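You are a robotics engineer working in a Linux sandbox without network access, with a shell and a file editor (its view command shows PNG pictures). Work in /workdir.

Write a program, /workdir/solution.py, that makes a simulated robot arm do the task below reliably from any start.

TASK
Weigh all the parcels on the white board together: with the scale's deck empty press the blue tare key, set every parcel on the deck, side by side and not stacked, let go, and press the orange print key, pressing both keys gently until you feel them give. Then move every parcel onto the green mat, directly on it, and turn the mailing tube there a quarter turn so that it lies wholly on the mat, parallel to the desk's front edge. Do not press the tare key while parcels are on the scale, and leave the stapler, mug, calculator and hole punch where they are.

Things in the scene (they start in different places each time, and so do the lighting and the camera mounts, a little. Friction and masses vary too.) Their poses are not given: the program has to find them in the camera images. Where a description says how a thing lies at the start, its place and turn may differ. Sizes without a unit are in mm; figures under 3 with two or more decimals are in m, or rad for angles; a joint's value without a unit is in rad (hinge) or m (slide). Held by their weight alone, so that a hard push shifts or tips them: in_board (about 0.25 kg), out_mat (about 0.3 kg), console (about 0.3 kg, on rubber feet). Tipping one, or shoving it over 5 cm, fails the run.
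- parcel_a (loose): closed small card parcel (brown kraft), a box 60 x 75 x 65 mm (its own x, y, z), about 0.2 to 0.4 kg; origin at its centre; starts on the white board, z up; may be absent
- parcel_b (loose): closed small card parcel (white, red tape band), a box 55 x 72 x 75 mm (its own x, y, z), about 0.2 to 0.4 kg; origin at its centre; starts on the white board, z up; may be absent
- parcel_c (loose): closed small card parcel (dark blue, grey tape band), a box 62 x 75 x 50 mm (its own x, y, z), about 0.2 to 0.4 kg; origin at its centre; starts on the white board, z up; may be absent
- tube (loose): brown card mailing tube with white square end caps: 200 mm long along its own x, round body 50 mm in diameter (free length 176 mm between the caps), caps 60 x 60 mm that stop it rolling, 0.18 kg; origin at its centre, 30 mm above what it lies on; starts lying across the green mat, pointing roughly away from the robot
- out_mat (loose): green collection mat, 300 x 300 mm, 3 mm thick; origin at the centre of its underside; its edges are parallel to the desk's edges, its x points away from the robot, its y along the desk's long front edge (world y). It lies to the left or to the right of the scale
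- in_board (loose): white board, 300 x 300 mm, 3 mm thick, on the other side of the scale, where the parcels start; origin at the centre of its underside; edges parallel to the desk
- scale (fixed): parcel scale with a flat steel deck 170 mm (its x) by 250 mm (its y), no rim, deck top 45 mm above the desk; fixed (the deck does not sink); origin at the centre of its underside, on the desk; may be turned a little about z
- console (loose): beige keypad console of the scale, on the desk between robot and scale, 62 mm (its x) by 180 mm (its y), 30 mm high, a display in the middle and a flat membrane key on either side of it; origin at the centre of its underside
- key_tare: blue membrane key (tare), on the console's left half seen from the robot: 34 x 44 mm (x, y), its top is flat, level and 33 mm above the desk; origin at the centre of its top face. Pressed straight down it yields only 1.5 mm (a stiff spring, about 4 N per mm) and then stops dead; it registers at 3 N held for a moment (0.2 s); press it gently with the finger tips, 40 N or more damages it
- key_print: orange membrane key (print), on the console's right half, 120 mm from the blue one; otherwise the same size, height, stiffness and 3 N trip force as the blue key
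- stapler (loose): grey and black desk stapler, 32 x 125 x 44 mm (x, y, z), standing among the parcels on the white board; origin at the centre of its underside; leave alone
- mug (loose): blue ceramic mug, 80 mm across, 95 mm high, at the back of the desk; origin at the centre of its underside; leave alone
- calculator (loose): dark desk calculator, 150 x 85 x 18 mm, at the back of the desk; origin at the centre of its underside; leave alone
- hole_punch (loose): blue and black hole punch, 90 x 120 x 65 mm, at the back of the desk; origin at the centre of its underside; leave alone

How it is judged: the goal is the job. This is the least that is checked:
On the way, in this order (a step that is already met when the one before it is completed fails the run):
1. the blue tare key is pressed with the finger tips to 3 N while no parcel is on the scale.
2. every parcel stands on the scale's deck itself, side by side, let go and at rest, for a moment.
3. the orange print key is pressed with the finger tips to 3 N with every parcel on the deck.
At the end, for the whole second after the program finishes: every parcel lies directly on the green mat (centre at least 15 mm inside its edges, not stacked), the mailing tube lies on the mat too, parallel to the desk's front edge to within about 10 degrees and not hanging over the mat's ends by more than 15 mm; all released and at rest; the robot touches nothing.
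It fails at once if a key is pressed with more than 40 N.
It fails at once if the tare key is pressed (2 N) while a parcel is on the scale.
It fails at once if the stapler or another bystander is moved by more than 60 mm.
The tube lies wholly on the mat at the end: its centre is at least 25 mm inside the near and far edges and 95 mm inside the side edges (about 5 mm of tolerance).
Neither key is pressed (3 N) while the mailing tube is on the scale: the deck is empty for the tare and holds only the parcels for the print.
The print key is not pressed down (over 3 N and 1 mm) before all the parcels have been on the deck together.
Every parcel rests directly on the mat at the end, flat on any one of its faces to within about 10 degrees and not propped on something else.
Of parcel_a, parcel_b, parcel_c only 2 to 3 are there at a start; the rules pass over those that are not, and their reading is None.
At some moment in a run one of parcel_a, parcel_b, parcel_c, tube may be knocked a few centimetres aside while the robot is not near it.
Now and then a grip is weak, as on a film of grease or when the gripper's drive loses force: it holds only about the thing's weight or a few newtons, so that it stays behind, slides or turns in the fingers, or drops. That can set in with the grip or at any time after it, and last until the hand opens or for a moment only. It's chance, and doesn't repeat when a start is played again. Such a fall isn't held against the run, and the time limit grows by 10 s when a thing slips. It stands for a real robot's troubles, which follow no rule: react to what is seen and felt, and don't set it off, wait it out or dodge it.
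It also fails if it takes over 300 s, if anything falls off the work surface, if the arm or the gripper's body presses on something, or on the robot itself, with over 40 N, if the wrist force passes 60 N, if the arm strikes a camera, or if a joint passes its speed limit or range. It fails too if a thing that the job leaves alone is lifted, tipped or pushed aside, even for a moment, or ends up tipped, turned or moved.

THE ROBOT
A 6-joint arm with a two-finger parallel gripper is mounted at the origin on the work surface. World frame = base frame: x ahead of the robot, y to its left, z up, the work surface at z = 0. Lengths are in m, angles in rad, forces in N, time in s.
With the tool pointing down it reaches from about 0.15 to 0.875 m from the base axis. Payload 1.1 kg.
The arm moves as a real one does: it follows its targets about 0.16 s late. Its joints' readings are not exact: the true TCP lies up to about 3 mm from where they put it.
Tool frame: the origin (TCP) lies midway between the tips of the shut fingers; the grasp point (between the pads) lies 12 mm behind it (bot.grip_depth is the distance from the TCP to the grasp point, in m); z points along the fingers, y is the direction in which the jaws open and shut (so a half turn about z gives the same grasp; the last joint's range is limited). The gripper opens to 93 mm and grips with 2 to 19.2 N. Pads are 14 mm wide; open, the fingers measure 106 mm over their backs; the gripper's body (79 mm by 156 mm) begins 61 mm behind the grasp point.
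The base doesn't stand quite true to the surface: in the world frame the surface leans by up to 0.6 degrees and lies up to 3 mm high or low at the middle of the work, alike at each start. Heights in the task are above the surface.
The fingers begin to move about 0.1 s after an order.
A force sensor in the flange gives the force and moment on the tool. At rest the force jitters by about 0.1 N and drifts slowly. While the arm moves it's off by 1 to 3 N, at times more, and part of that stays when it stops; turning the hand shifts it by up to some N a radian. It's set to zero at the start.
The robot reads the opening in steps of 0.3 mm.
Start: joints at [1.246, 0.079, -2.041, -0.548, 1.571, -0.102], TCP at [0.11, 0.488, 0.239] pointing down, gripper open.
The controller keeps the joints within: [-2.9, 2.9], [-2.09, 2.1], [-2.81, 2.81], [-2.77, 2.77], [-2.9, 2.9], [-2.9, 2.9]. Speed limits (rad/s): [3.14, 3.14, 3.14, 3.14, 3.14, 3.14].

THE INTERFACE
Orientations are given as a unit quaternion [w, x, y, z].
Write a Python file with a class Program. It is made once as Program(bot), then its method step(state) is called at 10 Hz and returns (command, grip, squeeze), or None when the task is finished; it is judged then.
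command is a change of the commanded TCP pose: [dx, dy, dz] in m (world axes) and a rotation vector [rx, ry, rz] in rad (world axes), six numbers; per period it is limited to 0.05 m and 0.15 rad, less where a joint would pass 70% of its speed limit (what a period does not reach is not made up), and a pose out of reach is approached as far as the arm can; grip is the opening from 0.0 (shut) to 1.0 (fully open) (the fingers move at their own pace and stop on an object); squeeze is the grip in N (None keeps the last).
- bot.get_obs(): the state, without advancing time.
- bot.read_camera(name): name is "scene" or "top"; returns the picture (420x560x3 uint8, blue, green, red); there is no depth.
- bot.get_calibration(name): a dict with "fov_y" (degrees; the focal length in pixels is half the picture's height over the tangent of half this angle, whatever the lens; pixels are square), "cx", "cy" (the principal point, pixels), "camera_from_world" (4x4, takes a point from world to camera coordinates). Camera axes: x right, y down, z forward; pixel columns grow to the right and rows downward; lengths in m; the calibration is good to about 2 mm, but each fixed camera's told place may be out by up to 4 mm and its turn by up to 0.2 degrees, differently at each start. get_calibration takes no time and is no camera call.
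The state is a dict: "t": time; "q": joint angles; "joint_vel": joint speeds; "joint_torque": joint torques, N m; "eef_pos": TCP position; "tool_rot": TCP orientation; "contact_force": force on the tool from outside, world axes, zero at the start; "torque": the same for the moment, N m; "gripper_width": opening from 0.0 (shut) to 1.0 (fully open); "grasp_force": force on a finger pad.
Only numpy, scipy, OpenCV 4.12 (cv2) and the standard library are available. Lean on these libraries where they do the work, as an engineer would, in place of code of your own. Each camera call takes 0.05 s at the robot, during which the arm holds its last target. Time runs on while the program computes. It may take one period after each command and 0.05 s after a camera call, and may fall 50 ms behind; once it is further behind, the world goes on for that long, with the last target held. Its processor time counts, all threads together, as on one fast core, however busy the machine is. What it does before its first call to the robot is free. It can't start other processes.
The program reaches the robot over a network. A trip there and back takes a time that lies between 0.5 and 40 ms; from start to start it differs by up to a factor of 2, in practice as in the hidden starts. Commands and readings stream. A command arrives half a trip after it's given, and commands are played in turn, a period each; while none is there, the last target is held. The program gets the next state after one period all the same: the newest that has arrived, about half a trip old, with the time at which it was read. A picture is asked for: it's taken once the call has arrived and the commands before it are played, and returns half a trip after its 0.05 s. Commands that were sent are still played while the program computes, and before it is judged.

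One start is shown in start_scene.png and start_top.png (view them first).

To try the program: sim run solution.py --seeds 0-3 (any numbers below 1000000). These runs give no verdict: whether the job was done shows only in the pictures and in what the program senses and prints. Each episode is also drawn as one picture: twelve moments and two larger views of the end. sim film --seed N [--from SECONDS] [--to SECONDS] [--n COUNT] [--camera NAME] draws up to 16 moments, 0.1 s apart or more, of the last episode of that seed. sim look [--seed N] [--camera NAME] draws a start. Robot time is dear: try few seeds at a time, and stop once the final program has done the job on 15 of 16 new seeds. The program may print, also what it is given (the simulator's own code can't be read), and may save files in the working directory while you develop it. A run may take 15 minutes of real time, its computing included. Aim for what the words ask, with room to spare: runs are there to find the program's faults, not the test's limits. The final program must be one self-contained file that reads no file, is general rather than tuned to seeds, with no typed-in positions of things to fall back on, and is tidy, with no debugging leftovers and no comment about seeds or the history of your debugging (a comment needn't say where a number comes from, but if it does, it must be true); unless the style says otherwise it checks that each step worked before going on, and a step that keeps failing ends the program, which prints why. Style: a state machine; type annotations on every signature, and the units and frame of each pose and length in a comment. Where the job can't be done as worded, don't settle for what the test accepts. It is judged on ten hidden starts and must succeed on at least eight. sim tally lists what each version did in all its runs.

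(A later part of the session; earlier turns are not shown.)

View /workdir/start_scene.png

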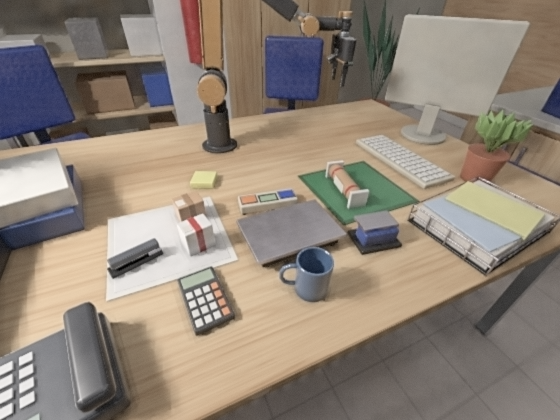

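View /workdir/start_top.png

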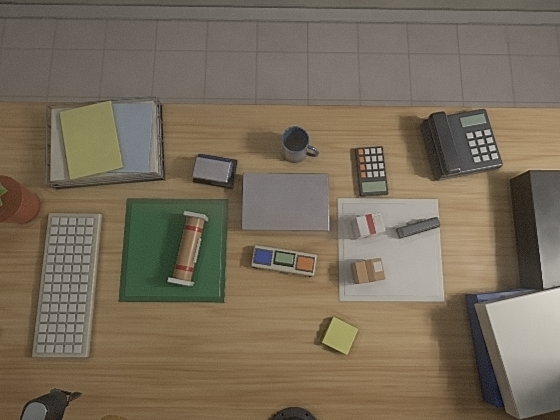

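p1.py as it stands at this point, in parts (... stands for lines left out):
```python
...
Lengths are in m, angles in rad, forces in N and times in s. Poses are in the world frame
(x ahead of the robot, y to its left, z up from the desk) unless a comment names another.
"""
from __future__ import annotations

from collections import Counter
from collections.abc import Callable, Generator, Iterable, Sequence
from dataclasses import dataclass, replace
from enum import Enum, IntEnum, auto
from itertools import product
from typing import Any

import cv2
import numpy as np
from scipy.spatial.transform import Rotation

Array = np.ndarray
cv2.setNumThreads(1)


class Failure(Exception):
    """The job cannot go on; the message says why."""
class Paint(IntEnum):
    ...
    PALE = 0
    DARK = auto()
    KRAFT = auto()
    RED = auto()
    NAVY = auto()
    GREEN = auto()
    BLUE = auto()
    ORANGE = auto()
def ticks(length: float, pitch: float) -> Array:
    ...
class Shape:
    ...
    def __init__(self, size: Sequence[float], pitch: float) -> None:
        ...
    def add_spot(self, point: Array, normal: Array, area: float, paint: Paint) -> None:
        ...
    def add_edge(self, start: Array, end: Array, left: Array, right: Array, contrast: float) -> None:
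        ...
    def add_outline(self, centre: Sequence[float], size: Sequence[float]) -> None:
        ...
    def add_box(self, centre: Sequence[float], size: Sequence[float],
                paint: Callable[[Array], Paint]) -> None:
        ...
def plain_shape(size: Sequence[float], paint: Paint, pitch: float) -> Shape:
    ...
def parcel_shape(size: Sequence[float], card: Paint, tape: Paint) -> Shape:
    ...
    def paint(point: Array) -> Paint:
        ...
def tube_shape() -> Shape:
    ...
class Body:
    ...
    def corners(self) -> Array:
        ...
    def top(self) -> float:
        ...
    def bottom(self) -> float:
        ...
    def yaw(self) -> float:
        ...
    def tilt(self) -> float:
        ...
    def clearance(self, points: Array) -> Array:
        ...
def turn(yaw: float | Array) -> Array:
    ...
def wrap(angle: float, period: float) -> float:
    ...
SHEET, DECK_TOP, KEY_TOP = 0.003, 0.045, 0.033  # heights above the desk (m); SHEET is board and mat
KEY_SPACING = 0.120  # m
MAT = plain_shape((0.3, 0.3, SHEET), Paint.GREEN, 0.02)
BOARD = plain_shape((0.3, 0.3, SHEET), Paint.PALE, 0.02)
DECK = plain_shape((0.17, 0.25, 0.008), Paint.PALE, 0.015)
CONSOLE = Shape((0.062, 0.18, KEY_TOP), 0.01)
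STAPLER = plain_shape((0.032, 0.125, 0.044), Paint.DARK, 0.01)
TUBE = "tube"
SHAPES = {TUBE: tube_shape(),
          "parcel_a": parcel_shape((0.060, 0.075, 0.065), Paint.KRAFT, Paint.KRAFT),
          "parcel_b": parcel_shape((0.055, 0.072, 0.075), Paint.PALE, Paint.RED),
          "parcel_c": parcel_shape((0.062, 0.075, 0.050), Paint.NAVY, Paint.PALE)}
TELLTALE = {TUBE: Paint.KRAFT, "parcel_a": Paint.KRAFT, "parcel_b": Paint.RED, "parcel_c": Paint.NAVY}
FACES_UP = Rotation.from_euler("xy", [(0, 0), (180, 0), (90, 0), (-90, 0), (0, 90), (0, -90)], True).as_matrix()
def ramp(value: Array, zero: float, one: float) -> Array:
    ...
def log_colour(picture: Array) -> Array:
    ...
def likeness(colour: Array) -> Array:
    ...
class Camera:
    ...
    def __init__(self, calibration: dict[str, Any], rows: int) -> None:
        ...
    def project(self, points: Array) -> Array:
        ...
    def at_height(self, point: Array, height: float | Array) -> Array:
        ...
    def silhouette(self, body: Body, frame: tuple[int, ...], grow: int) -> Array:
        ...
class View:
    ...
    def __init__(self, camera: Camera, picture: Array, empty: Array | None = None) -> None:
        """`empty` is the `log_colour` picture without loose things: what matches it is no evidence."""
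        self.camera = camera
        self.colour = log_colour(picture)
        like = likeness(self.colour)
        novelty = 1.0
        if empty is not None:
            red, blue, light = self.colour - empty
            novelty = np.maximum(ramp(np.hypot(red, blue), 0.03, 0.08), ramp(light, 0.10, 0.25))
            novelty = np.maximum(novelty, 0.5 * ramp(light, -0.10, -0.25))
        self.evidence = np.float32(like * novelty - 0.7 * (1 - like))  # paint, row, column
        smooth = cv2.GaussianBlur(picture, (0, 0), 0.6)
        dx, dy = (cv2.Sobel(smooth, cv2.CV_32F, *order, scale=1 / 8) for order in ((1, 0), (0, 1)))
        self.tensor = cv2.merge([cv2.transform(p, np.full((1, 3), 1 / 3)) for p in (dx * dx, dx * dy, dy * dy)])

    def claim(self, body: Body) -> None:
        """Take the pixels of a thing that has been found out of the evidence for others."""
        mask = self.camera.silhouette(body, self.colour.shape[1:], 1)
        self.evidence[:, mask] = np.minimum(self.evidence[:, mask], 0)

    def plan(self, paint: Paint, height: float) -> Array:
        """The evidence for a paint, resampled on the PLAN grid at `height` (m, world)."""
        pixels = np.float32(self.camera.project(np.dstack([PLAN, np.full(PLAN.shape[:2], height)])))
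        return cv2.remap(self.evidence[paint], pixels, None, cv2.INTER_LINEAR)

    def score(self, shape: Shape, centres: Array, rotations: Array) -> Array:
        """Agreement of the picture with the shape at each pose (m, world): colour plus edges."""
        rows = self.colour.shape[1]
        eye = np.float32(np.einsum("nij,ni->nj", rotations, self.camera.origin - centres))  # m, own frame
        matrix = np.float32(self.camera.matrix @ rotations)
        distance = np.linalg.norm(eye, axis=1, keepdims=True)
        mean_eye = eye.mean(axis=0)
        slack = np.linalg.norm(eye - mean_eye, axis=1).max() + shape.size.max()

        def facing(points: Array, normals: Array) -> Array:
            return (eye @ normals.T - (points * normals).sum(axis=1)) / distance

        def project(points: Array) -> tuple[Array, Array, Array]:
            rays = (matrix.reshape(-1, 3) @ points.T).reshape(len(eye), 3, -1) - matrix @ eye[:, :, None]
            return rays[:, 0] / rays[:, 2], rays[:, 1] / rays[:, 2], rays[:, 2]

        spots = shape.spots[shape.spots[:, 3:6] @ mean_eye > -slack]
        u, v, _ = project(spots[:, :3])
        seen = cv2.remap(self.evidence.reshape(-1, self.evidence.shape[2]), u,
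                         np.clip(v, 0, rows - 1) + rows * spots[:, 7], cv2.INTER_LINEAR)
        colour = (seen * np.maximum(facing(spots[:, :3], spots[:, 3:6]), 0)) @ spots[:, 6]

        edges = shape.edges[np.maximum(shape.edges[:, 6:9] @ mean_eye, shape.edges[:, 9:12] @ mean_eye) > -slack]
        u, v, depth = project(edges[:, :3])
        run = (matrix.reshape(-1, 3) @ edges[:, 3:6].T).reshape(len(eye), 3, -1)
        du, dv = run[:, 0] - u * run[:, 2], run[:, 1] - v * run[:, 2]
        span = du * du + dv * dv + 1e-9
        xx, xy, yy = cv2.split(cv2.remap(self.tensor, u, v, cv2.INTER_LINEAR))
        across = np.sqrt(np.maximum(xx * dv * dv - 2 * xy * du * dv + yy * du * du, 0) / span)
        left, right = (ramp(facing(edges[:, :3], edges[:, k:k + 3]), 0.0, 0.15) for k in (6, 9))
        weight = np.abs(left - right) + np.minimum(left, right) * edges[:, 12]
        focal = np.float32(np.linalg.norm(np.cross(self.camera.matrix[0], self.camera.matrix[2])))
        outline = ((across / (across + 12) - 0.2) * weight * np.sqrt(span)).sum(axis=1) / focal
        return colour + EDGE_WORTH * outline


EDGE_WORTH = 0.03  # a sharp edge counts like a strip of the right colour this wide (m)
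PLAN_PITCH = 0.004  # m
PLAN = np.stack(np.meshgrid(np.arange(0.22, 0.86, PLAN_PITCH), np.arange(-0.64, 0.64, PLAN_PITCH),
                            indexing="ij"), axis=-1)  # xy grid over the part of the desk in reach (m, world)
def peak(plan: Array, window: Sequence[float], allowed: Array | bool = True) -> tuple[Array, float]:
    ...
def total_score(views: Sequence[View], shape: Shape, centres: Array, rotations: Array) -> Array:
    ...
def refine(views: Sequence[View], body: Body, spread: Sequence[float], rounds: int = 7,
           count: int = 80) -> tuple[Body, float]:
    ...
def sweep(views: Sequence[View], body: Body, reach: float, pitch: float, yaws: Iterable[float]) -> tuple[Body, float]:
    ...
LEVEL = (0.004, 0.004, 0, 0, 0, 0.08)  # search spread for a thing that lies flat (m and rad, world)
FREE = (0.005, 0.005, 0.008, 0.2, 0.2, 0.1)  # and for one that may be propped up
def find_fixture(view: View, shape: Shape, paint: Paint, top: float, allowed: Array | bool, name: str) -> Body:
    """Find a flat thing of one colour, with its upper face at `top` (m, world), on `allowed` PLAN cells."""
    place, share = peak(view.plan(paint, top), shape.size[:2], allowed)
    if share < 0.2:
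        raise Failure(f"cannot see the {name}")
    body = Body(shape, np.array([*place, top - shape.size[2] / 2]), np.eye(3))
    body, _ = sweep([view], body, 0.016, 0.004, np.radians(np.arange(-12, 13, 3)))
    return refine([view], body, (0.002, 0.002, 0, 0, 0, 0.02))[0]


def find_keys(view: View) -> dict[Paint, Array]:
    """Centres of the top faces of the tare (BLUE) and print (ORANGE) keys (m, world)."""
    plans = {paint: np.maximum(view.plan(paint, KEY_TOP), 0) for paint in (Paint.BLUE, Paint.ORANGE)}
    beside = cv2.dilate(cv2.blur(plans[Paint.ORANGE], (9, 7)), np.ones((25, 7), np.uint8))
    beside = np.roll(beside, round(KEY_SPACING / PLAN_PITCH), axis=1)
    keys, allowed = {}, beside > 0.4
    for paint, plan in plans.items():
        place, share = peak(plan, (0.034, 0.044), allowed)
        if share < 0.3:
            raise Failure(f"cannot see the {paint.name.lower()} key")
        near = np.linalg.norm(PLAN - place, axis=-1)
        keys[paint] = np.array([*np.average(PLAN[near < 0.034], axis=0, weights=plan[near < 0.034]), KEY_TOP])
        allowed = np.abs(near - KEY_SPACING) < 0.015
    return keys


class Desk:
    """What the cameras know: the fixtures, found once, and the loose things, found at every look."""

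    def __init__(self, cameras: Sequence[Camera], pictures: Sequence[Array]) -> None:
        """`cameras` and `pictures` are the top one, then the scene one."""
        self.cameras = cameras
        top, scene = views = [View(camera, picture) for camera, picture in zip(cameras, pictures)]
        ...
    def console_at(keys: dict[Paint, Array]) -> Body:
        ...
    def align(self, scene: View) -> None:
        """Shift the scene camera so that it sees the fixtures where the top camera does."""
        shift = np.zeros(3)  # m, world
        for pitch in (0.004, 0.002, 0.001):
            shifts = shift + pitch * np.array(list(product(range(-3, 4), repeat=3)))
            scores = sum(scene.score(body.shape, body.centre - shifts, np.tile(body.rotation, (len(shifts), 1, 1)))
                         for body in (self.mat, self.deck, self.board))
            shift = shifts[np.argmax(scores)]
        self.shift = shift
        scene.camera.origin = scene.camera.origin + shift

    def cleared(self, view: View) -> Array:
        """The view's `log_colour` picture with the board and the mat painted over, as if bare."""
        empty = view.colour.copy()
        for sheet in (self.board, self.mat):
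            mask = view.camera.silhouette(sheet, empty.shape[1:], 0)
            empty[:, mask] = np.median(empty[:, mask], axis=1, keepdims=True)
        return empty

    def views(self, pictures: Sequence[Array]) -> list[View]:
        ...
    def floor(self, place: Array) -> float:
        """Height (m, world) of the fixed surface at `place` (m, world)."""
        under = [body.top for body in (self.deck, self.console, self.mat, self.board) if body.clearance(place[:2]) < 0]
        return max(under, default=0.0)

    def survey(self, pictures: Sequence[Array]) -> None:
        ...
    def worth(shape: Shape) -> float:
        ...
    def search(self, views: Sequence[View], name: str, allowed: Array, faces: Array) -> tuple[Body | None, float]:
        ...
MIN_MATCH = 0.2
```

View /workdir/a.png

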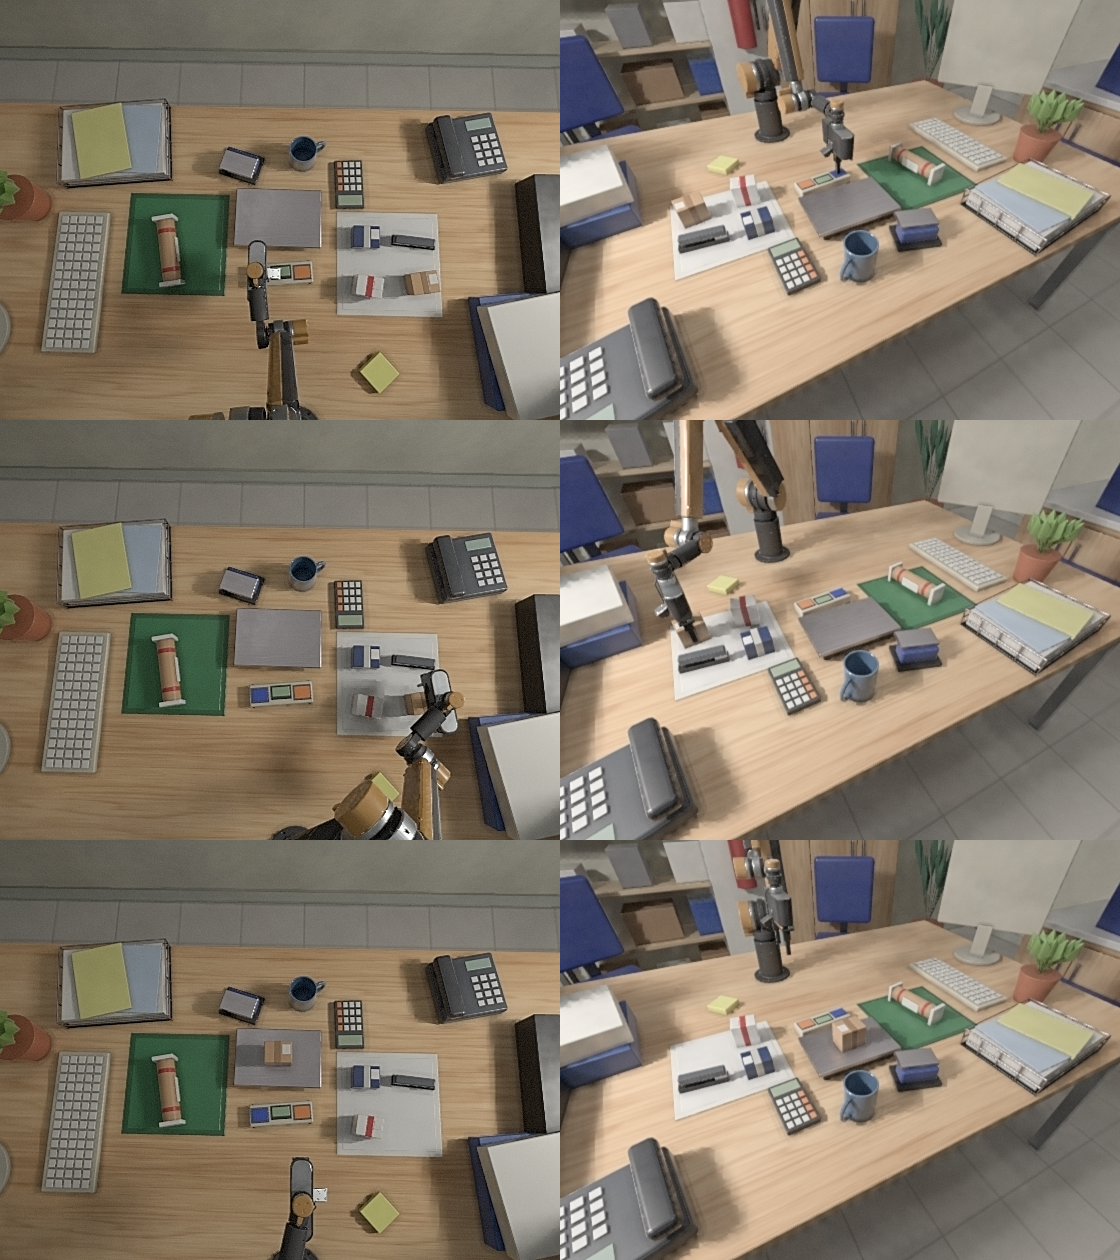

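```bash
cd /workdir; python3 - <<'E'
s=open('p1.py').read()
head=s[:s.index('class Desk:')]
head=head.replace('''from scipy.spatial.transform import Rotation
''','''from scipy.spatial import KDTree
from scipy.spatial.transform import Rotation
''').replace("from dataclasses import dataclass, replace","from dataclasses import dataclass")
old=head[head.index("        like = likeness(self.colour)"):head.index("        smooth = cv2.Gaussian")]
head=head.replace(old,'''        like = likeness(self.colour)
        novelty = np.ones_like(like)
        self.change = np.zeros_like(like[0])  # fine detail that the empty picture does not have, 0 to 1
        if empty is not None:
            red, blue, light = self.colour - empty
            novelty[:] = ramp(np.hypot(red, blue), 0.04, 0.09)
            novelty[Paint.PALE] = np.maximum(novelty[Paint.PALE], ramp(light, 0.10, 0.25))
            self.change = ramp(np.abs(light - cv2.GaussianBlur(light, (0, 0), 2.5)), 0.03, 0.10)
        self.evidence = like * novelty - 0.7 * (1 - like)  # paint, row, column
''')
old=head[head.index("    def plan(self, paint"):head.index("    def score(self")]
head=head.replace(old,'''    def plan(self, layer: Array, height: float) -> Array:
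        """A per-pixel `layer`, resampled on the PLAN grid at `height` (m, world)."""
        pixels = np.float32(self.camera.project(np.dstack([PLAN, np.full(PLAN.shape[:2], height)])))
        return cv2.remap(layer, pixels, None, cv2.INTER_LINEAR)

''')
head=head.replace("np.minimum(self.evidence[:, mask], 0)\n","np.minimum(self.evidence[:, mask], 0)\n        self.change[mask] = 0\n")
head=head.replace("view.plan(paint, top)","view.plan(view.evidence[paint], top)").replace("{paint: np.maximum(view.plan(paint, KEY_TOP), 0) for paint in (Paint.BLUE, Paint.ORANGE)}","{paint: view.plan(view.evidence[paint], KEY_TOP).clip(0) for paint in (Paint.BLUE, Paint.ORANGE)}")
head=head.replace('''each pose (m, world): colour plus edges."""''','''each pose (m, world), as a share of its surface."""''')
head=head.replace("return colour + EDGE_WORTH * outline","return (colour + EDGE_WORTH * outline) / shape.spots[:, 6].sum()")
open('head.py','w').write(head)
E
cat > tail.py <<'E'
class Clutter:
    """Whatever stands round the work area, as xy points (m, world) of one assumed height."""
    top = 0.07  # m, world

    def __init__(self, view: View, known: Iterable[Body]) -> None:
        """Take everything in the top `view` that is neither bare desk nor a `known` body."""
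        mask = np.float32(view.evidence[[Paint.DARK, Paint.NAVY, Paint.PALE]].max(axis=0) > 0)
        for body in known:
            mask[view.camera.silhouette(body, mask.shape, 2)] = 0
        plan = np.uint8(view.plan(mask, self.top / 2) > 0.5)
        self.points = KDTree(PLAN[cv2.morphologyEx(plan, cv2.MORPH_OPEN, np.ones((5, 5))) > 0])

    def clearance(self, points: Array) -> Array:
        """Level distance (m) of xy `points` (m, world) from the nearest clutter, up to 0.1 m."""
        return np.minimum(self.points.query(points, distance_upper_bound=0.1)[0], 0.1)


class Desk:
    """What the cameras know: the fixtures, found once, and the loose things, found at every look."""

    def __init__(self, cameras: Sequence[Camera], pictures: Sequence[Array]) -> None:
        """Survey the desk; `cameras` and `pictures` are the top one, then the scene one."""
        self.cameras = cameras
        top, scene = raw = [View(camera, picture) for camera, picture in zip(cameras, pictures)]
        self.keys = find_keys(top)
        self.mat = find_fixture(top, MAT, Paint.GREEN, SHEET, True, "green mat")
        ahead, aside = np.moveaxis(PLAN - self.console.centre[:2], -1, 0)
        behind_console = (ahead > 0.1) & (ahead < 0.3) & (np.abs(aside) < 0.1)
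        self.deck = find_fixture(top, DECK, Paint.PALE, DECK_TOP, behind_console, "scale")
        self.mat_side = np.sign(self.mat.centre[1] - self.deck.centre[1])  # along world y
        across = (self.deck.centre[1] - PLAN[..., 1]) * self.mat_side
        self.board = find_fixture(top, BOARD, Paint.PALE, SHEET, (across > 0.25) & (across < 0.42), "white board")
        self.align(scene)
        self.empty = [self.cleared(view) for view in raw]
        self.things: dict[str, Body] = {}
        self.matches: dict[str, list[float]] = {}  # each thing's score in each view when last seen
        self.take_stock(self.views(pictures))
        self.clutter = Clutter(top, [self.mat, self.board, self.deck, self.console, *self.things.values()])
        for view, body in product(raw, self.things.values()):
            view.claim(body)
        self.stapler = self.find_stapler(raw)

    @property
    def console(self) -> Body:
        """The console, placed by its two keys."""
        tare, printer = self.keys[Paint.BLUE], self.keys[Paint.ORANGE]
        left = tare - printer
        return Body(CONSOLE, (tare + printer) / 2 * [1, 1, 0.5], turn(np.arctan2(-left[0], left[1])))

    def align(self, scene: View) -> None:
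        """Shift the scene camera so that it sees the fixtures where the top camera does."""
        shift = np.zeros(3)  # m, world
        for pitch in (0.004, 0.002, 0.001):
            shifts = shift + pitch * np.array(list(product(range(-3, 4), repeat=3)))
            scores = sum(scene.score(body.shape, body.centre - shifts, np.tile(body.rotation, (len(shifts), 1, 1)))
                         for body in (self.mat, self.deck, self.board))
            shift = shifts[np.argmax(scores)]
        scene.camera.origin = scene.camera.origin + shift

    def cleared(self, view: View) -> Array:
        """The view's `log_colour` picture with the board and the mat painted over, as if bare."""
        empty = view.colour.copy()
        for sheet in (self.board, self.mat):
            mask = view.camera.silhouette(sheet, empty.shape[1:], 0)
            mask &= ~view.camera.silhouette(self.deck, empty.shape[1:], 0)
            empty[:, mask] = np.median(empty[:, mask], axis=1, keepdims=True)
        return empty

    def views(self, pictures: Sequence[Array]) -> list[View]:
        """The top and scene pictures, prepared for finding loose things."""
        return [View(*parts) for parts in zip(self.cameras, pictures, self.empty)]

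    def floor(self, place: Array) -> float:
        """Height (m, world) of the fixed surface at `place` (m, world)."""
        fixtures = (self.deck, self.console, self.mat, self.board)
        return max((body.top for body in fixtures if body.clearance(place[:2]) < 0), default=0.0)

    def accept(self, views: Sequence[View], name: str, body: Body) -> None:
        """Record a sighting and keep its pixels from being taken for something else."""
        self.things[name] = body
        self.matches[name] = [match([view], body) for view in views]
        for view in views:
            view.claim(body)

    def take_stock(self, views: Sequence[View]) -> None:
        """Find the tube on the mat and whichever parcels there are on the board."""
        for name in SHAPES:
            sheet = self.mat if name == TUBE else self.board
            fits = [self.fit_flat(views, name, sight, FACES_UP[0])
                    for sight in sightings(views[0], name, sheet.clearance(PLAN) < 0.02)]
            body, score = max(fits, key=itemgetter(1), default=(None, 0.0))
            if score > MIN_FIRST_MATCH:
                self.accept(views, name, body)
        if TUBE not in self.things or len(self.things) < 3:
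            raise Failure(f"expected the tube and at least two parcels, but see only {list(self.things)}")

    def find_stapler(self, views: Sequence[View]) -> Body:
        """Find the stapler on the board."""
        place, _ = peak(views[0].plan(views[0].evidence[Paint.DARK], STAPLER.size[2]), (0.02, 0.08),
                        self.board.clearance(PLAN) < -0.01)
        body = Body(STAPLER, np.array([*place, SHEET + STAPLER.size[2] / 2]), np.eye(3))
        body, _ = sweep(views, body, 0.035, 0.007, np.radians(np.arange(-90, 90, 10)))
        body, score = refine(views, body, LEVEL)
        if score < MIN_FIRST_MATCH:
            raise Failure("cannot see the stapler")
        return body

    def fit_flat(self, views: Sequence[View], name: str, sight: Array, face: Array) -> tuple[Body, float]:
        """Best pose with one `face` up, on the fixed surface under a top camera `sight` (m, world)."""
        shape, camera = SHAPES[name], self.cameras[0]
        height = np.abs(face[2]) @ shape.size
        floor = self.floor(camera.at_height(sight, DECK_TOP + height / 2))
        centre = np.array([*camera.at_height(sight, floor + 0.85 * height)[:2], floor + height / 2])
        yaws = np.arange(0, 180, 7.5) if name == TUBE else np.arange(0, 360, 15)
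        body, _ = sweep(views, Body(shape, centre, face), 0.018, 0.006, np.radians(yaws))
        return refine(views, body, LEVEL)

    def fit_free(self, views: Sequence[View], flat: Body) -> tuple[Body, float]:
        """Best pose at any height and lean on the top camera's line of sight through a `flat` fit."""
        random, count = np.random.default_rng(0), 2500
        leans = random.normal(size=(count, 3)) * [0.3, 0.3, 0.15] * random.uniform(0, 1.5, (count, 1))  # rad
        rotations = Rotation.from_rotvec(leans).as_matrix() @ flat.rotation
        centres = self.cameras[0].at_height(flat.centre, random.uniform(0.025, 0.16, count))
        centres += random.normal(size=(count, 3)) * 0.004
        best = np.argsort(total_score(views, flat.shape, centres, rotations))[-2:]
        return max((refine(views, Body(flat.shape, centres[i], rotations[i]), FREE, 9, 110) for i in best),
                   key=itemgetter(1))

    def search(self, views: Sequence[View], name: str) -> tuple[Body | None, float]:
        """Find a thing anywhere in reach, on any face, flat or propped up; also gives its score."""
        faces = FACES_UP[:1] if name == TUBE else FACES_UP
        fits = [self.fit_flat(views, name, sight, face)
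                for sight in sightings(views[0], name, True) for face in faces]
        if not fits:
            return None, 0.0
        fits.sort(key=itemgetter(1), reverse=True)
        flat, flat_score = refine(views, fits[0][0], LEVEL)
        free, free_score = max((self.fit_free(views, body) for body, _ in fits[:3]), key=itemgetter(1))
        floor = self.floor(free.centre)
        if free.tilt < MAX_TILT and abs(free.bottom - floor) < 0.012:
            return max((flat, flat_score), refine(views, free.laid_flat(floor), LEVEL), key=itemgetter(1))
        return (free, free_score) if free_score > 1.1 * flat_score else (flat, flat_score)

    def look(self, pictures: Sequence[Array], handled: str | None) -> list[str]:
        """Update all the things, searching afresh for the one `handled`; returns those not seen."""
        views = self.views(pictures)
        changed = []
        for name, body in self.things.items():
            if name != handled and match(views, body) > 0.88 * sum(self.matches[name]):
                self.accept(views, name, body)
            else:
                changed.append(name)
        unseen = []
        for name in changed:
            body, score = self.search(views, name)
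            if score > MIN_MATCH:
                self.accept(views, name, body)
            else:
                unseen.append(name)
        return unseen

    def glance(self, picture: Array, names: Iterable[str]) -> list[Body]:
        """New poses of those named things that a scene camera `picture` shows to have slid away."""
        views = [View(self.cameras[1], picture, self.empty[1])]
        moved = []
        for name in names:
            body, usual = self.things[name], self.matches[name][1]
            in_place = match(views, body)
            if in_place < 0.75 * usual:
                found, _ = sweep(views, body, 0.07, 0.007, np.radians(np.arange(-45, 46, 15)))
                found, score = refine(views, found, LEVEL)
                shifted = np.linalg.norm(found.corners - body.corners, axis=1).max() > 0.008
                if shifted and score > max(0.6 * usual, in_place + 0.25 * usual):
                    moved.append(found)
        return moved


# --------------------------------------------------------------------------------------
# Planning: where to grip, where to put down and which way to carry
# --------------------------------------------------------------------------------------

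MAX_OPENING = 0.093  # m
FINGER = (0.018, 0.010)  # a finger's width and thickness, with some to spare (m)
PALM = (0.079, 0.156)  # the gripper's body, across and along the jaws' travel (m)
PALM_HEIGHT = 0.073  # of the gripper's body above the TCP (m)
RELEASE_GAP = 0.011  # between each finger and a thing that is let go (m)
ROOMY, TIGHT = 0.011, 0.002  # the clearance that is wanted, and the least that is tried (m)
Obstacle = Body | Clutter


@dataclass(frozen=True)
class Grasp:
    """A way to take hold of a thing from above."""
    tcp: Array  # m, world
    yaw: float  # heading of the tool's x axis (rad, world); the jaws travel across it
    opening: float  # of the jaws on the way down (m)
    size: Array  # of the thing along the tool's x, between the jaws and upright (m)
    shift: float  # of the TCP from the thing's centre along the tool's x (m)
    lift: float  # of the TCP above the thing's underside (m)


def rectangle(length: float, width: float) -> Array:
    """Points (m, local xy) that cover a centred rectangle."""
    xs, ys = (np.linspace(-side / 2, side / 2, int(side / 0.016) + 2) for side in (length, width))
    return np.array(list(product(xs, ys)))


def room(outline: Array, places: Array, yaw: float, height: float, obstacles: Iterable[Obstacle]) -> Array:
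    """Clearance (m) of a local `outline` at xy `places`, `yaw` and `height` (m, rad, world)."""
    points = places[..., None, :] + outline @ turn(yaw)[:2, :2].T
    gaps = [thing.clearance(points).min(axis=-1) for thing in obstacles if thing.top > height - 0.005]
    return np.min([np.full(places.shape[:-1], 0.1), *gaps], axis=0)


def hand_room(places: Array, yaw: float, height: float, opening: float, obstacles: Sequence[Obstacle]) -> Array:
    """Clearance (m) of the hand with its TCP at xy `places`, `yaw` and `height` (m, rad, world)."""
    fingers = np.vstack([rectangle(*FINGER) + [0, side * (opening + FINGER[1]) / 2] for side in (-1, 1)])
    return np.minimum(room(fingers, places, yaw, height, obstacles),
                      room(rectangle(*PALM), places, yaw, height + PALM_HEIGHT, obstacles))


def plan_grasp(body: Body, obstacles: Sequence[Obstacle], grip_depth: float) -> Grasp | None:
    """The roomiest grip on two opposite faces, near the middle; None if the fingers fit nowhere."""
    best, best_merit = None, -np.inf
    is_tube = body.shape is SHAPES[TUBE]
    jaws = [(np.cross(body.rotation[:, 0], [0, 0, 1]), TUBE_DIAMETER)] if is_tube else zip(body.rotation.T, body.shape.size)
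    middle = max(body.centre[2] + (-0.002 if is_tube else 0.003), body.bottom + 0.028) - grip_depth
    heights = [middle] if is_tube else [middle, body.top - 0.018]
    for axis, width in jaws:
        if abs(axis[2]) > 0.5:
            continue
        yaw = np.arctan2(axis[1], axis[0]) + np.pi / 2
        along = turn(yaw)[:, 0]
        size = np.array([np.ptp(body.corners @ along), width, body.top - body.bottom])
        for gap, shift, height in product((0.016, 0.012, 0.009, 0.006), (0, -0.01, 0.01, -0.018, 0.018), heights):
            opening = min(width + 2 * gap, MAX_OPENING)
            place = (body.centre + shift * along)[:2]
            clear = float(hand_room(place, yaw, height, opening, obstacles))
            merit = (min(clear, ROOMY) + 0.6 * (opening - width) / 2 - 0.05 * width
                     - 0.3 * abs(shift) - 0.3 * abs(height - middle) - 0.03 * abs(axis[2]))
            if clear > TIGHT and merit > best_merit:
                best, best_merit = Grasp(np.array([*place, height]), yaw, opening, size, shift, height - body.bottom), merit
    return best


def plan_spot(grasp: Grasp, support: Body, slot: Array, obstacles: Sequence[Obstacle]) -> Array | None:
    """The free place (m, world xy) on `support` nearest to `slot` (m, its own xy); None if it is full.

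    The thing is put down with the jaws travelling along the support's x axis.
    """
    limit = support.shape.size[:2] / 2 - grasp.size[[1, 0]] / 2 - 0.008
    steps = np.arange(-0.24, 0.241, 0.008)
    spots = slot + np.array(list(product(steps, steps)))
    spots = spots[np.all(np.abs(spots) <= limit, axis=1)]
    places, yaw = support.centre[:2] + spots @ support.rotation[:2, :2].T, support.yaw + np.pi / 2
    near = [thing for thing in obstacles if thing is not support and thing.clearance(places).min() < 0.1]
    hand = hand_room(places, yaw, support.top + grasp.lift, grasp.size[1] + 2 * RELEASE_GAP, near)
    clear = np.minimum(hand, room(rectangle(*grasp.size[:2]), places, yaw, support.top + 0.01, near))
    best = np.argmax(np.minimum(clear, ROOMY) - 0.08 * np.linalg.norm(spots - slot, axis=1))
    return places[best] if clear[best] > TIGHT else None


def bezier(start: Array, bend: Array, end: Array, share: float | Array) -> Array:
    """Point at `share` (0 to 1) of the quadratic curve with these control points (m, world)."""
    return (1 - share) ** 2 * start + 2 * share * (1 - share) * bend + share ** 2 * end


def plan_route(start: Array, end: Array, shunned: Sequence[Obstacle]) -> Array:
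    """Control point (m, world xy) of a short curve that keeps from passing over `shunned` things."""
    steps = np.arange(-0.18, 0.181, 0.03)
    bends = (start + end) / 2 + np.array(list(product(steps, steps)))
    curves = bezier(start, bends[:, None], end, np.linspace(0, 1, 20)[:, None])
    risk = sum(ramp(thing.clearance(curves[:, 1:]), 0.075, 0.02) for thing in shunned)
    cost = (np.linalg.norm(np.diff(curves, axis=1), axis=2) * (1 + 4 * risk)).sum(axis=1)
    return bends[np.argmin(cost + 0.1 * np.linalg.norm(bends - (start + end) / 2, axis=1))]


# --------------------------------------------------------------------------------------
# The arm: each motion is a generator that yields one command per control period
# --------------------------------------------------------------------------------------

PERIOD = 0.1  # s
SQUEEZE = 19.0  # N
FREE_SPEED, CARRY_SPEED, TURN_SPEED = 0.38, 0.25, 1.3  # peak speeds (m/s, m/s, rad/s)
WRIST_RANGE = 2.6  # how far the tool's yaw may be from the bearing of the TCP (rad)
BUMP_FORCE = 20.0  # N
Motion = Generator[Array, None, Any]


class Setback(Exception):
    """A step went wrong in a way that another try may mend; the message says how."""


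class Arm:
    """Moves the TCP with the tool pointing down, and feels for contacts and lost loads."""

    def __init__(self, state: dict[str, Any]) -> None:
        self.state = state
        self.target = self.position  # commanded TCP position (m, world)
        self.yaw = self.heading  # commanded heading of the tool's x axis (rad, world)
        self.opening = MAX_OPENING  # commanded (m)
        self.holding = False

    @property
    def position(self) -> Array:
        """Measured TCP position (m, world)."""
        return np.array(self.state["eef_pos"])

    @property
    def heading(self) -> float:
        """Measured heading of the tool's x axis (rad, world)."""
        x_axis = Rotation.from_quat(self.state["tool_rot"], scalar_first=True).apply([1, 0, 0])
        return float(np.arctan2(x_axis[1], x_axis[0]))

    @property
    def width(self) -> float:
        """Measured opening of the jaws (m)."""
        return self.state["gripper_width"] * MAX_OPENING

    @property
    def push(self) -> float:
        """Upward force on the tool (N, world z)."""
        return float(self.state["contact_force"][2])

    def nearest_yaw(self, yaw: float, place: Array) -> float:
        """`yaw` (rad, world) give or take half turns: the nearest the wrist allows at `place` (m, world)."""
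        options = wrap(yaw, np.pi) + np.pi * np.arange(-1, 2)
        options = options[np.abs(options - np.arctan2(place[1], place[0])) < WRIST_RANGE]
        return float(options[np.argmin(np.abs(options - self.yaw))])

    def tick(self, target: Array, yaw: float) -> Motion:
        """Command a pose (m and rad, world) for one period."""
        command = np.array([*(target - self.target), 0, 0, yaw - self.yaw])
        self.target, self.yaw = target, yaw
        yield command
        if self.holding and self.width < 0.035:
            self.holding = False
            raise Setback("it slipped out of the fingers")

    def rest(self, seconds: float) -> Motion:
        """Hold still; returns the mean upward force (N) meanwhile."""
        forces = []
        for _ in range(round(seconds / PERIOD)):
            yield from self.tick(self.target, self.yaw)
            forces.append(self.push)
        return float(np.mean(forces))

    def move(self, goal: Sequence[float], yaw: float | None = None, bend: Array | None = None) -> Motion:
        """Move smoothly through free space to `goal` and `yaw`, curving towards `bend` (m, rad, world)."""
        goal, yaw = np.array(goal), self.yaw if yaw is None else yaw
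        speed = CARRY_SPEED if self.holding else FREE_SPEED
        for _ in range(3):
            start, start_yaw = self.target, self.yaw
            bend = (start + goal) / 2 if bend is None else bend
            length = np.linalg.norm(bend - start) + np.linalg.norm(goal - bend)
            duration = max(1.5 * length / speed, 1.5 * abs(yaw - start_yaw) / TURN_SPEED, 2 * np.sqrt(length), PERIOD)
            for time in np.linspace(0, 1, int(np.ceil(duration / PERIOD)) + 1)[1:]:
                share = time * time * (3 - 2 * time)
                yield from self.tick(bezier(start, bend, goal, share), start_yaw + share * (yaw - start_yaw))
                if np.linalg.norm(self.state["contact_force"]) > BUMP_FORCE:
                    yield from self.tick(self.position, self.yaw)
                    raise Setback("the hand bumped into something")
            for _ in range(8):
                yield from self.rest(PERIOD)
                lag = wrap(yaw - self.heading, 2 * np.pi)
                if np.linalg.norm(goal - self.position) < 0.004 and abs(lag) < 0.02:
                    return
            self.target, self.yaw, bend = self.position, yaw - lag, None
        raise Setback("the arm cannot reach its goal")

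    def move_z(self, height: float) -> Motion:
        """Move straight up or down to a TCP `height` (m, world)."""
        yield from self.move([*self.target[:2], height])

    def lower(self, height: float, speed: float, limit: float) -> Motion:
        """Creep down at `speed` (m/s) to `height` (m, world); True if the force passed `limit` (N) first."""
        while self.push < limit:
            if self.target[2] <= height + 1e-6:
                return False
            yield from self.tick(self.target - [0, 0, min(speed * PERIOD, self.target[2] - height)], self.yaw)
        yield from self.tick(np.array([*self.target[:2], self.position[2]]), self.yaw)
        return True

    def set_jaws(self, opening: float) -> Motion:
        """Work the jaws gently towards `opening` (m) and wait until they stop."""
        start = self.width
        for step in np.linspace(start, opening, int(abs(opening - start) / 0.009) + 2)[1:]:
            self.opening = step
            yield from self.rest(PERIOD)
            if opening < start and self.state["grasp_force"] > SQUEEZE / 2:
                break
        self.opening = opening
        yield from self.rest(0.4)

    def press(self, key_top: float) -> Motion:
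        """Press the key below the shut fingers, its top near `key_top` (m, world), and let it up."""
        yield from self.move_z(key_top + 0.010)
        yield from self.rest(0.3)
        zero = yield from self.rest(0.4)
        heights, forces, held = [], [], 0.0
        while held < 0.6:
            force = self.push - zero
            heights.append(self.position[2])
            forces.append(force)
            if self.target[2] < key_top - 0.014 or force > BUMP_FORCE:
                raise Setback("the key is not where it was seen")
            held = held + PERIOD if force > 4.5 else 0.0
            step = 0.00035 if force < 1.2 else 0.0001 if force < 5.5 else 0.0  # m
            yield from self.tick(self.target - [0, 0, step], self.yaw)
        envelope = np.minimum.accumulate(forces[::-1])[::-1]
        touched, tripped = np.interp([1.2, 4.5], envelope, heights)
        self.dbg = (touched, touched - tripped, max(forces))
        yield from self.move_z(key_top + 0.010)
        if touched - tripped < 0.00055:
            raise Setback("the key did not give")


# --------------------------------------------------------------------------------------
# The job
# --------------------------------------------------------------------------------------

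PARK = (0.22, 0.0, 0.2)  # TCP position from which the arm hides nothing from the cameras (m, world)
SLIDE = 0.045  # how far a held thing can sink in the fingers without falling out (m)
MAX_TRIES = 6
# Places for the parcels, by their number, in m in the frame of the deck or mat, with y mirrored to point
# from the board to the mat. The farthest comes first, so that none is carried over another.
DECK_SLOTS = {2: [(0, 0.052), (0, -0.052)], 3: [(-0.037, 0.071), (0.037, 0), (-0.037, -0.071)]}
MAT_SLOTS = {2: [(0.05, 0.06), (0.05, -0.06)], 3: [(0.03, 0.086), (0.085, 0), (0.03, -0.086)]}
TUBE_SLOT = (-0.085, 0.0)


class State(Enum):
    """The steps of the job."""
    SURVEY = auto()
    TARE = auto()
    LOOK = auto()
    PICK = auto()
    CARRY = auto()
    PLACE = auto()
    PRINT = auto()
    RECOVER = auto()
    DONE = auto()


@dataclass
class Transfer:
    """One thing's planned move."""
    name: str
    grasp: Grasp
    support: Body
    spot: Array  # where the thing's centre goes (m, world xy)


class Program:
    """The state machine. Each state is a motion that returns the next state.

    SURVEY, TARE, then LOOK, which checks the desk and chooses between PICK-CARRY-PLACE, PRINT
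    and DONE. A Setback in any state leads through RECOVER back to LOOK.
    """

    def __init__(self, bot: Any) -> None:
        self.bot = bot
        self.arm = Arm(bot.get_obs())
        self.desk: Desk
        self.parcels: list[str] = []  # in the order of their slots
        self.transfer: Transfer | None = None
        self.tared = self.print_pressed = self.weighed = False
        self.glance_failed = False  # the last approach was broken off because something seemed moved
        self.tries: Counter[str] = Counter()
        self.machine = self.run()

    def step(self, state: dict[str, Any]) -> tuple[Array, float, float] | None:
        """Advance one control period."""
        self.arm.state = state
        try:
            return next(self.machine), self.arm.opening / MAX_OPENING, SQUEEZE
        except StopIteration:
            self.report("the job is done")
        except Failure as failure:
            self.report(f"giving up: {failure}")
        return None

    def run(self) -> Motion:
        """Run the states until DONE."""
        handlers = {State.SURVEY: self.survey, State.TARE: self.tare, State.LOOK: self.look,
                    State.PICK: self.pick, State.CARRY: self.carry, State.PLACE: self.place,
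                    State.PRINT: self.print_weight, State.RECOVER: self.recover}
        state = State.SURVEY
        while state != State.DONE:
            try:
                state = yield from handlers[state]()
            except Setback as setback:
                self.report(f"{state.name}: {setback}")
                self.count(f"{state.name} ({setback})")
                state = State.RECOVER

    def report(self, message: str) -> None:
        """Print a line of the log."""
        print(f"{self.arm.state['t']:6.1f} s  {message}")

    def count(self, what: str) -> None:
        """Count a try at something, and give up if there have been too many."""
        self.tries[what] += 1
        if self.tries[what] > MAX_TRIES:
            raise Failure(f"{what} keeps failing")

    def picture(self, camera: str) -> Array:
        """The mean of two pictures, for less noise."""
        return np.mean([self.bot.read_camera(camera) for _ in range(2)], axis=0, dtype=np.float32)

    def travel_height(self) -> float:
        """TCP height (m, world) at which the empty hand clears everything."""
        return max(0.11, *(body.top for body in self.desk.things.values())) + 0.035

    def obstacles(self, name: str) -> list[Obstacle]:
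        """Everything that stands up from the desk, except the named thing."""
        desk = self.desk
        others = [body for other, body in desk.things.items() if other != name]
        return [desk.stapler, desk.clutter, desk.console, desk.deck, *others]

    def neighbours(self, place: Array) -> list[str]:
        """The things that, if knocked, could be in the way of work at `place` (m, world)."""
        return [name for name, body in self.desk.things.items() if body.clearance(place[:2]) < 0.12]

    def destination(self, name: str) -> tuple[Body, Array]:
        """What a thing belongs on at this stage of the job, and its slot there (m, that body's xy)."""
        if name == TUBE:
            return self.desk.mat, np.array(TUBE_SLOT)
        support, slots = (self.desk.mat, MAT_SLOTS) if self.weighed else (self.desk.deck, DECK_SLOTS)
        return support, np.multiply(slots[len(self.parcels)][self.parcels.index(name)], [1, self.desk.mat_side])

    def in_place(self, name: str) -> bool:
        """Whether a thing lies flat, directly and wholly on its destination, and the tube along world y."""
        body, (support, _) = self.desk.things[name], self.destination(name)
        aligned = name != TUBE or abs(wrap(body.yaw - np.pi / 2, np.pi)) < np.radians(5)
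        return (aligned and body.tilt < MAX_TILT and abs(body.bottom - support.top) < 0.008
                and support.clearance(body.corners[:, :2]).max() < 0)

    def off_slot(self, name: str) -> float:
        """How far (m) a thing is from its slot."""
        support, slot = self.destination(name)
        place = support.centre[:2] + support.rotation[:2, :2] @ slot
        return float(np.linalg.norm(self.desk.things[name].centre[:2] - place))

    def plan_transfer(self, name: str) -> Transfer | None:
        """A move of a thing to its destination; None if it is covered, hemmed in or has nowhere to go."""
        body, obstacles = self.desk.things[name], self.obstacles(name)
        if any(other.bottom > body.centre[2] and body.clearance(other.centre[:2]) < 0.01
               for other in self.desk.things.values()):
            return None
        grasp = plan_grasp(body, obstacles, self.bot.grip_depth)
        support, slot = self.destination(name)
        spot = plan_spot(grasp, support, slot, obstacles) if grasp else None
        return None if spot is None else Transfer(name, grasp, support, spot)

    def check_unmoved(self, names: Iterable[str]) -> None:
        """Break off an approach if the things have moved since the last look, but not twice running."""
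        self.glance_failed = not self.glance_failed and bool(self.desk.glance(self.picture("scene"), names))
        if self.glance_failed:
            raise Setback("something has been knocked aside")

    def press_key(self, paint: Paint, watched: Iterable[str]) -> Motion:
        """Press the key of this colour, provided that the `watched` things are still where they were."""
        arm, key = self.arm, self.desk.keys[paint]
        arm.opening = 0.0
        yield from arm.move([*key[:2], self.travel_height()], arm.nearest_yaw(self.desk.console.yaw, key))
        self.check_unmoved(watched)
        yield from arm.press(key[2])
        yield from arm.move_z(self.travel_height())

    def survey(self) -> Motion:
        """Find everything, from the start pose."""
        yield from self.arm.rest(PERIOD)
        pictures = [self.picture(name) for name in CAMERAS]
        self.desk = desk = Desk([Camera(self.bot.get_calibration(name), len(pictures[0])) for name in CAMERAS], pictures)
        self.parcels = sorted((name for name in desk.things if name != TUBE),
                              key=lambda name: np.linalg.norm(desk.things[name].centre - desk.deck.centre))
        self.report(f"found {', '.join(self.parcels)} and the tube")
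        return State.TARE

    def tare(self) -> Motion:
        """Press the blue key, the deck being empty."""
        if any(body.bottom > DECK_TOP / 2 and self.desk.deck.clearance(body.centre[:2]) < 0
               for body in self.desk.things.values()):
            raise Failure("the deck is not empty for the tare")
        yield from self.press_key(Paint.BLUE, [])
        self.tared = True
        self.report("pressed the tare key")
        return State.LOOK

    def print_weight(self) -> Motion:
        """Press the orange key; the next look confirms that the parcels stayed on the deck."""
        self.count("printing")
        yield from self.press_key(Paint.ORANGE, self.parcels)
        self.print_pressed = True
        self.report("pressed the print key")
        return State.LOOK

    def look(self) -> Motion:
        """Park, see how things lie and choose what to do next."""
        arm, desk = self.arm, self.desk
        yield from arm.move(PARK, float(np.clip(arm.yaw, -WRIST_RANGE, WRIST_RANGE)))
        pictures = [self.picture(name) for name in CAMERAS]
        unseen = desk.look(pictures, self.transfer.name if self.transfer else None)
        if unseen:
            raise Setback(f"cannot see {', '.join(unseen)}")
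        self.transfer = None
        if self.print_pressed and not self.weighed:
            self.weighed = self.print_pressed = all(map(self.in_place, self.parcels))
        names = [TUBE, *self.parcels] if self.weighed else self.parcels
        pending = [name for name in names if not self.in_place(name)]
        if self.weighed and not pending:
            return State.DONE
        if not self.tared or not pending:
            desk.keys = find_keys(View(desk.cameras[0], pictures[0]))
            return State.PRINT if self.tared else State.TARE
        strays = sorted((name for name in names if name not in pending), key=self.off_slot, reverse=True)
        self.transfer = next(filter(None, map(self.plan_transfer, pending + strays)), None)
        if self.transfer is None:
            raise Setback(f"there is no room to move {', '.join(pending)}")
        task = f"moving {self.transfer.name} to the {'mat' if self.weighed else 'deck'}"
        self.count(task)
        self.report(task)
        return State.PICK

    def pick(self) -> Motion:
        """Come down round the thing and grip it."""
        arm, grasp, body = self.arm, self.transfer.grasp, self.desk.things[self.transfer.name]
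        arm.opening = grasp.opening
        yield from arm.move([*grasp.tcp[:2], self.travel_height()], arm.nearest_yaw(grasp.yaw, grasp.tcp))
        self.check_unmoved(self.neighbours(grasp.tcp))
        yield from arm.move_z(body.top + 0.010)
        limit = 5.0 + (yield from arm.rest(0.2))
        for height, speed in ((max(body.top - 0.012, grasp.tcp[2]), 0.018), (grasp.tcp[2], 0.03)):
            if (yield from arm.lower(height, speed, limit)):
                raise Setback("a finger came down on something")
        if (yield from arm.rest(0.3)) > limit:
            raise Setback("a finger came down on something")
        yield from arm.set_jaws(0.0)
        if abs(arm.width - grasp.size[1]) > 0.017:
            raise Setback("the fingers did not close on the thing as expected")
        if arm.state["grasp_force"] < SQUEEZE / 2:
            raise Setback("the grip is weak")
        arm.holding = True
        return State.CARRY

    def carry(self) -> Motion:
        """Lift the thing just clear of what is on the way and take it over its spot."""
        arm, desk, transfer = self.arm, self.desk, self.transfer
        grasp, obstacles = transfer.grasp, self.obstacles(transfer.name)
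        yaw = arm.nearest_yaw(transfer.support.yaw + np.pi / 2, transfer.spot)
        shift = grasp.shift * np.cos(arm.yaw - grasp.yaw) if not transfer.turned else transfer.shift
        start, end = arm.target[:2], transfer.spot + shift * turn(yaw)[:2, 0]
        return State.PLACE
E
```

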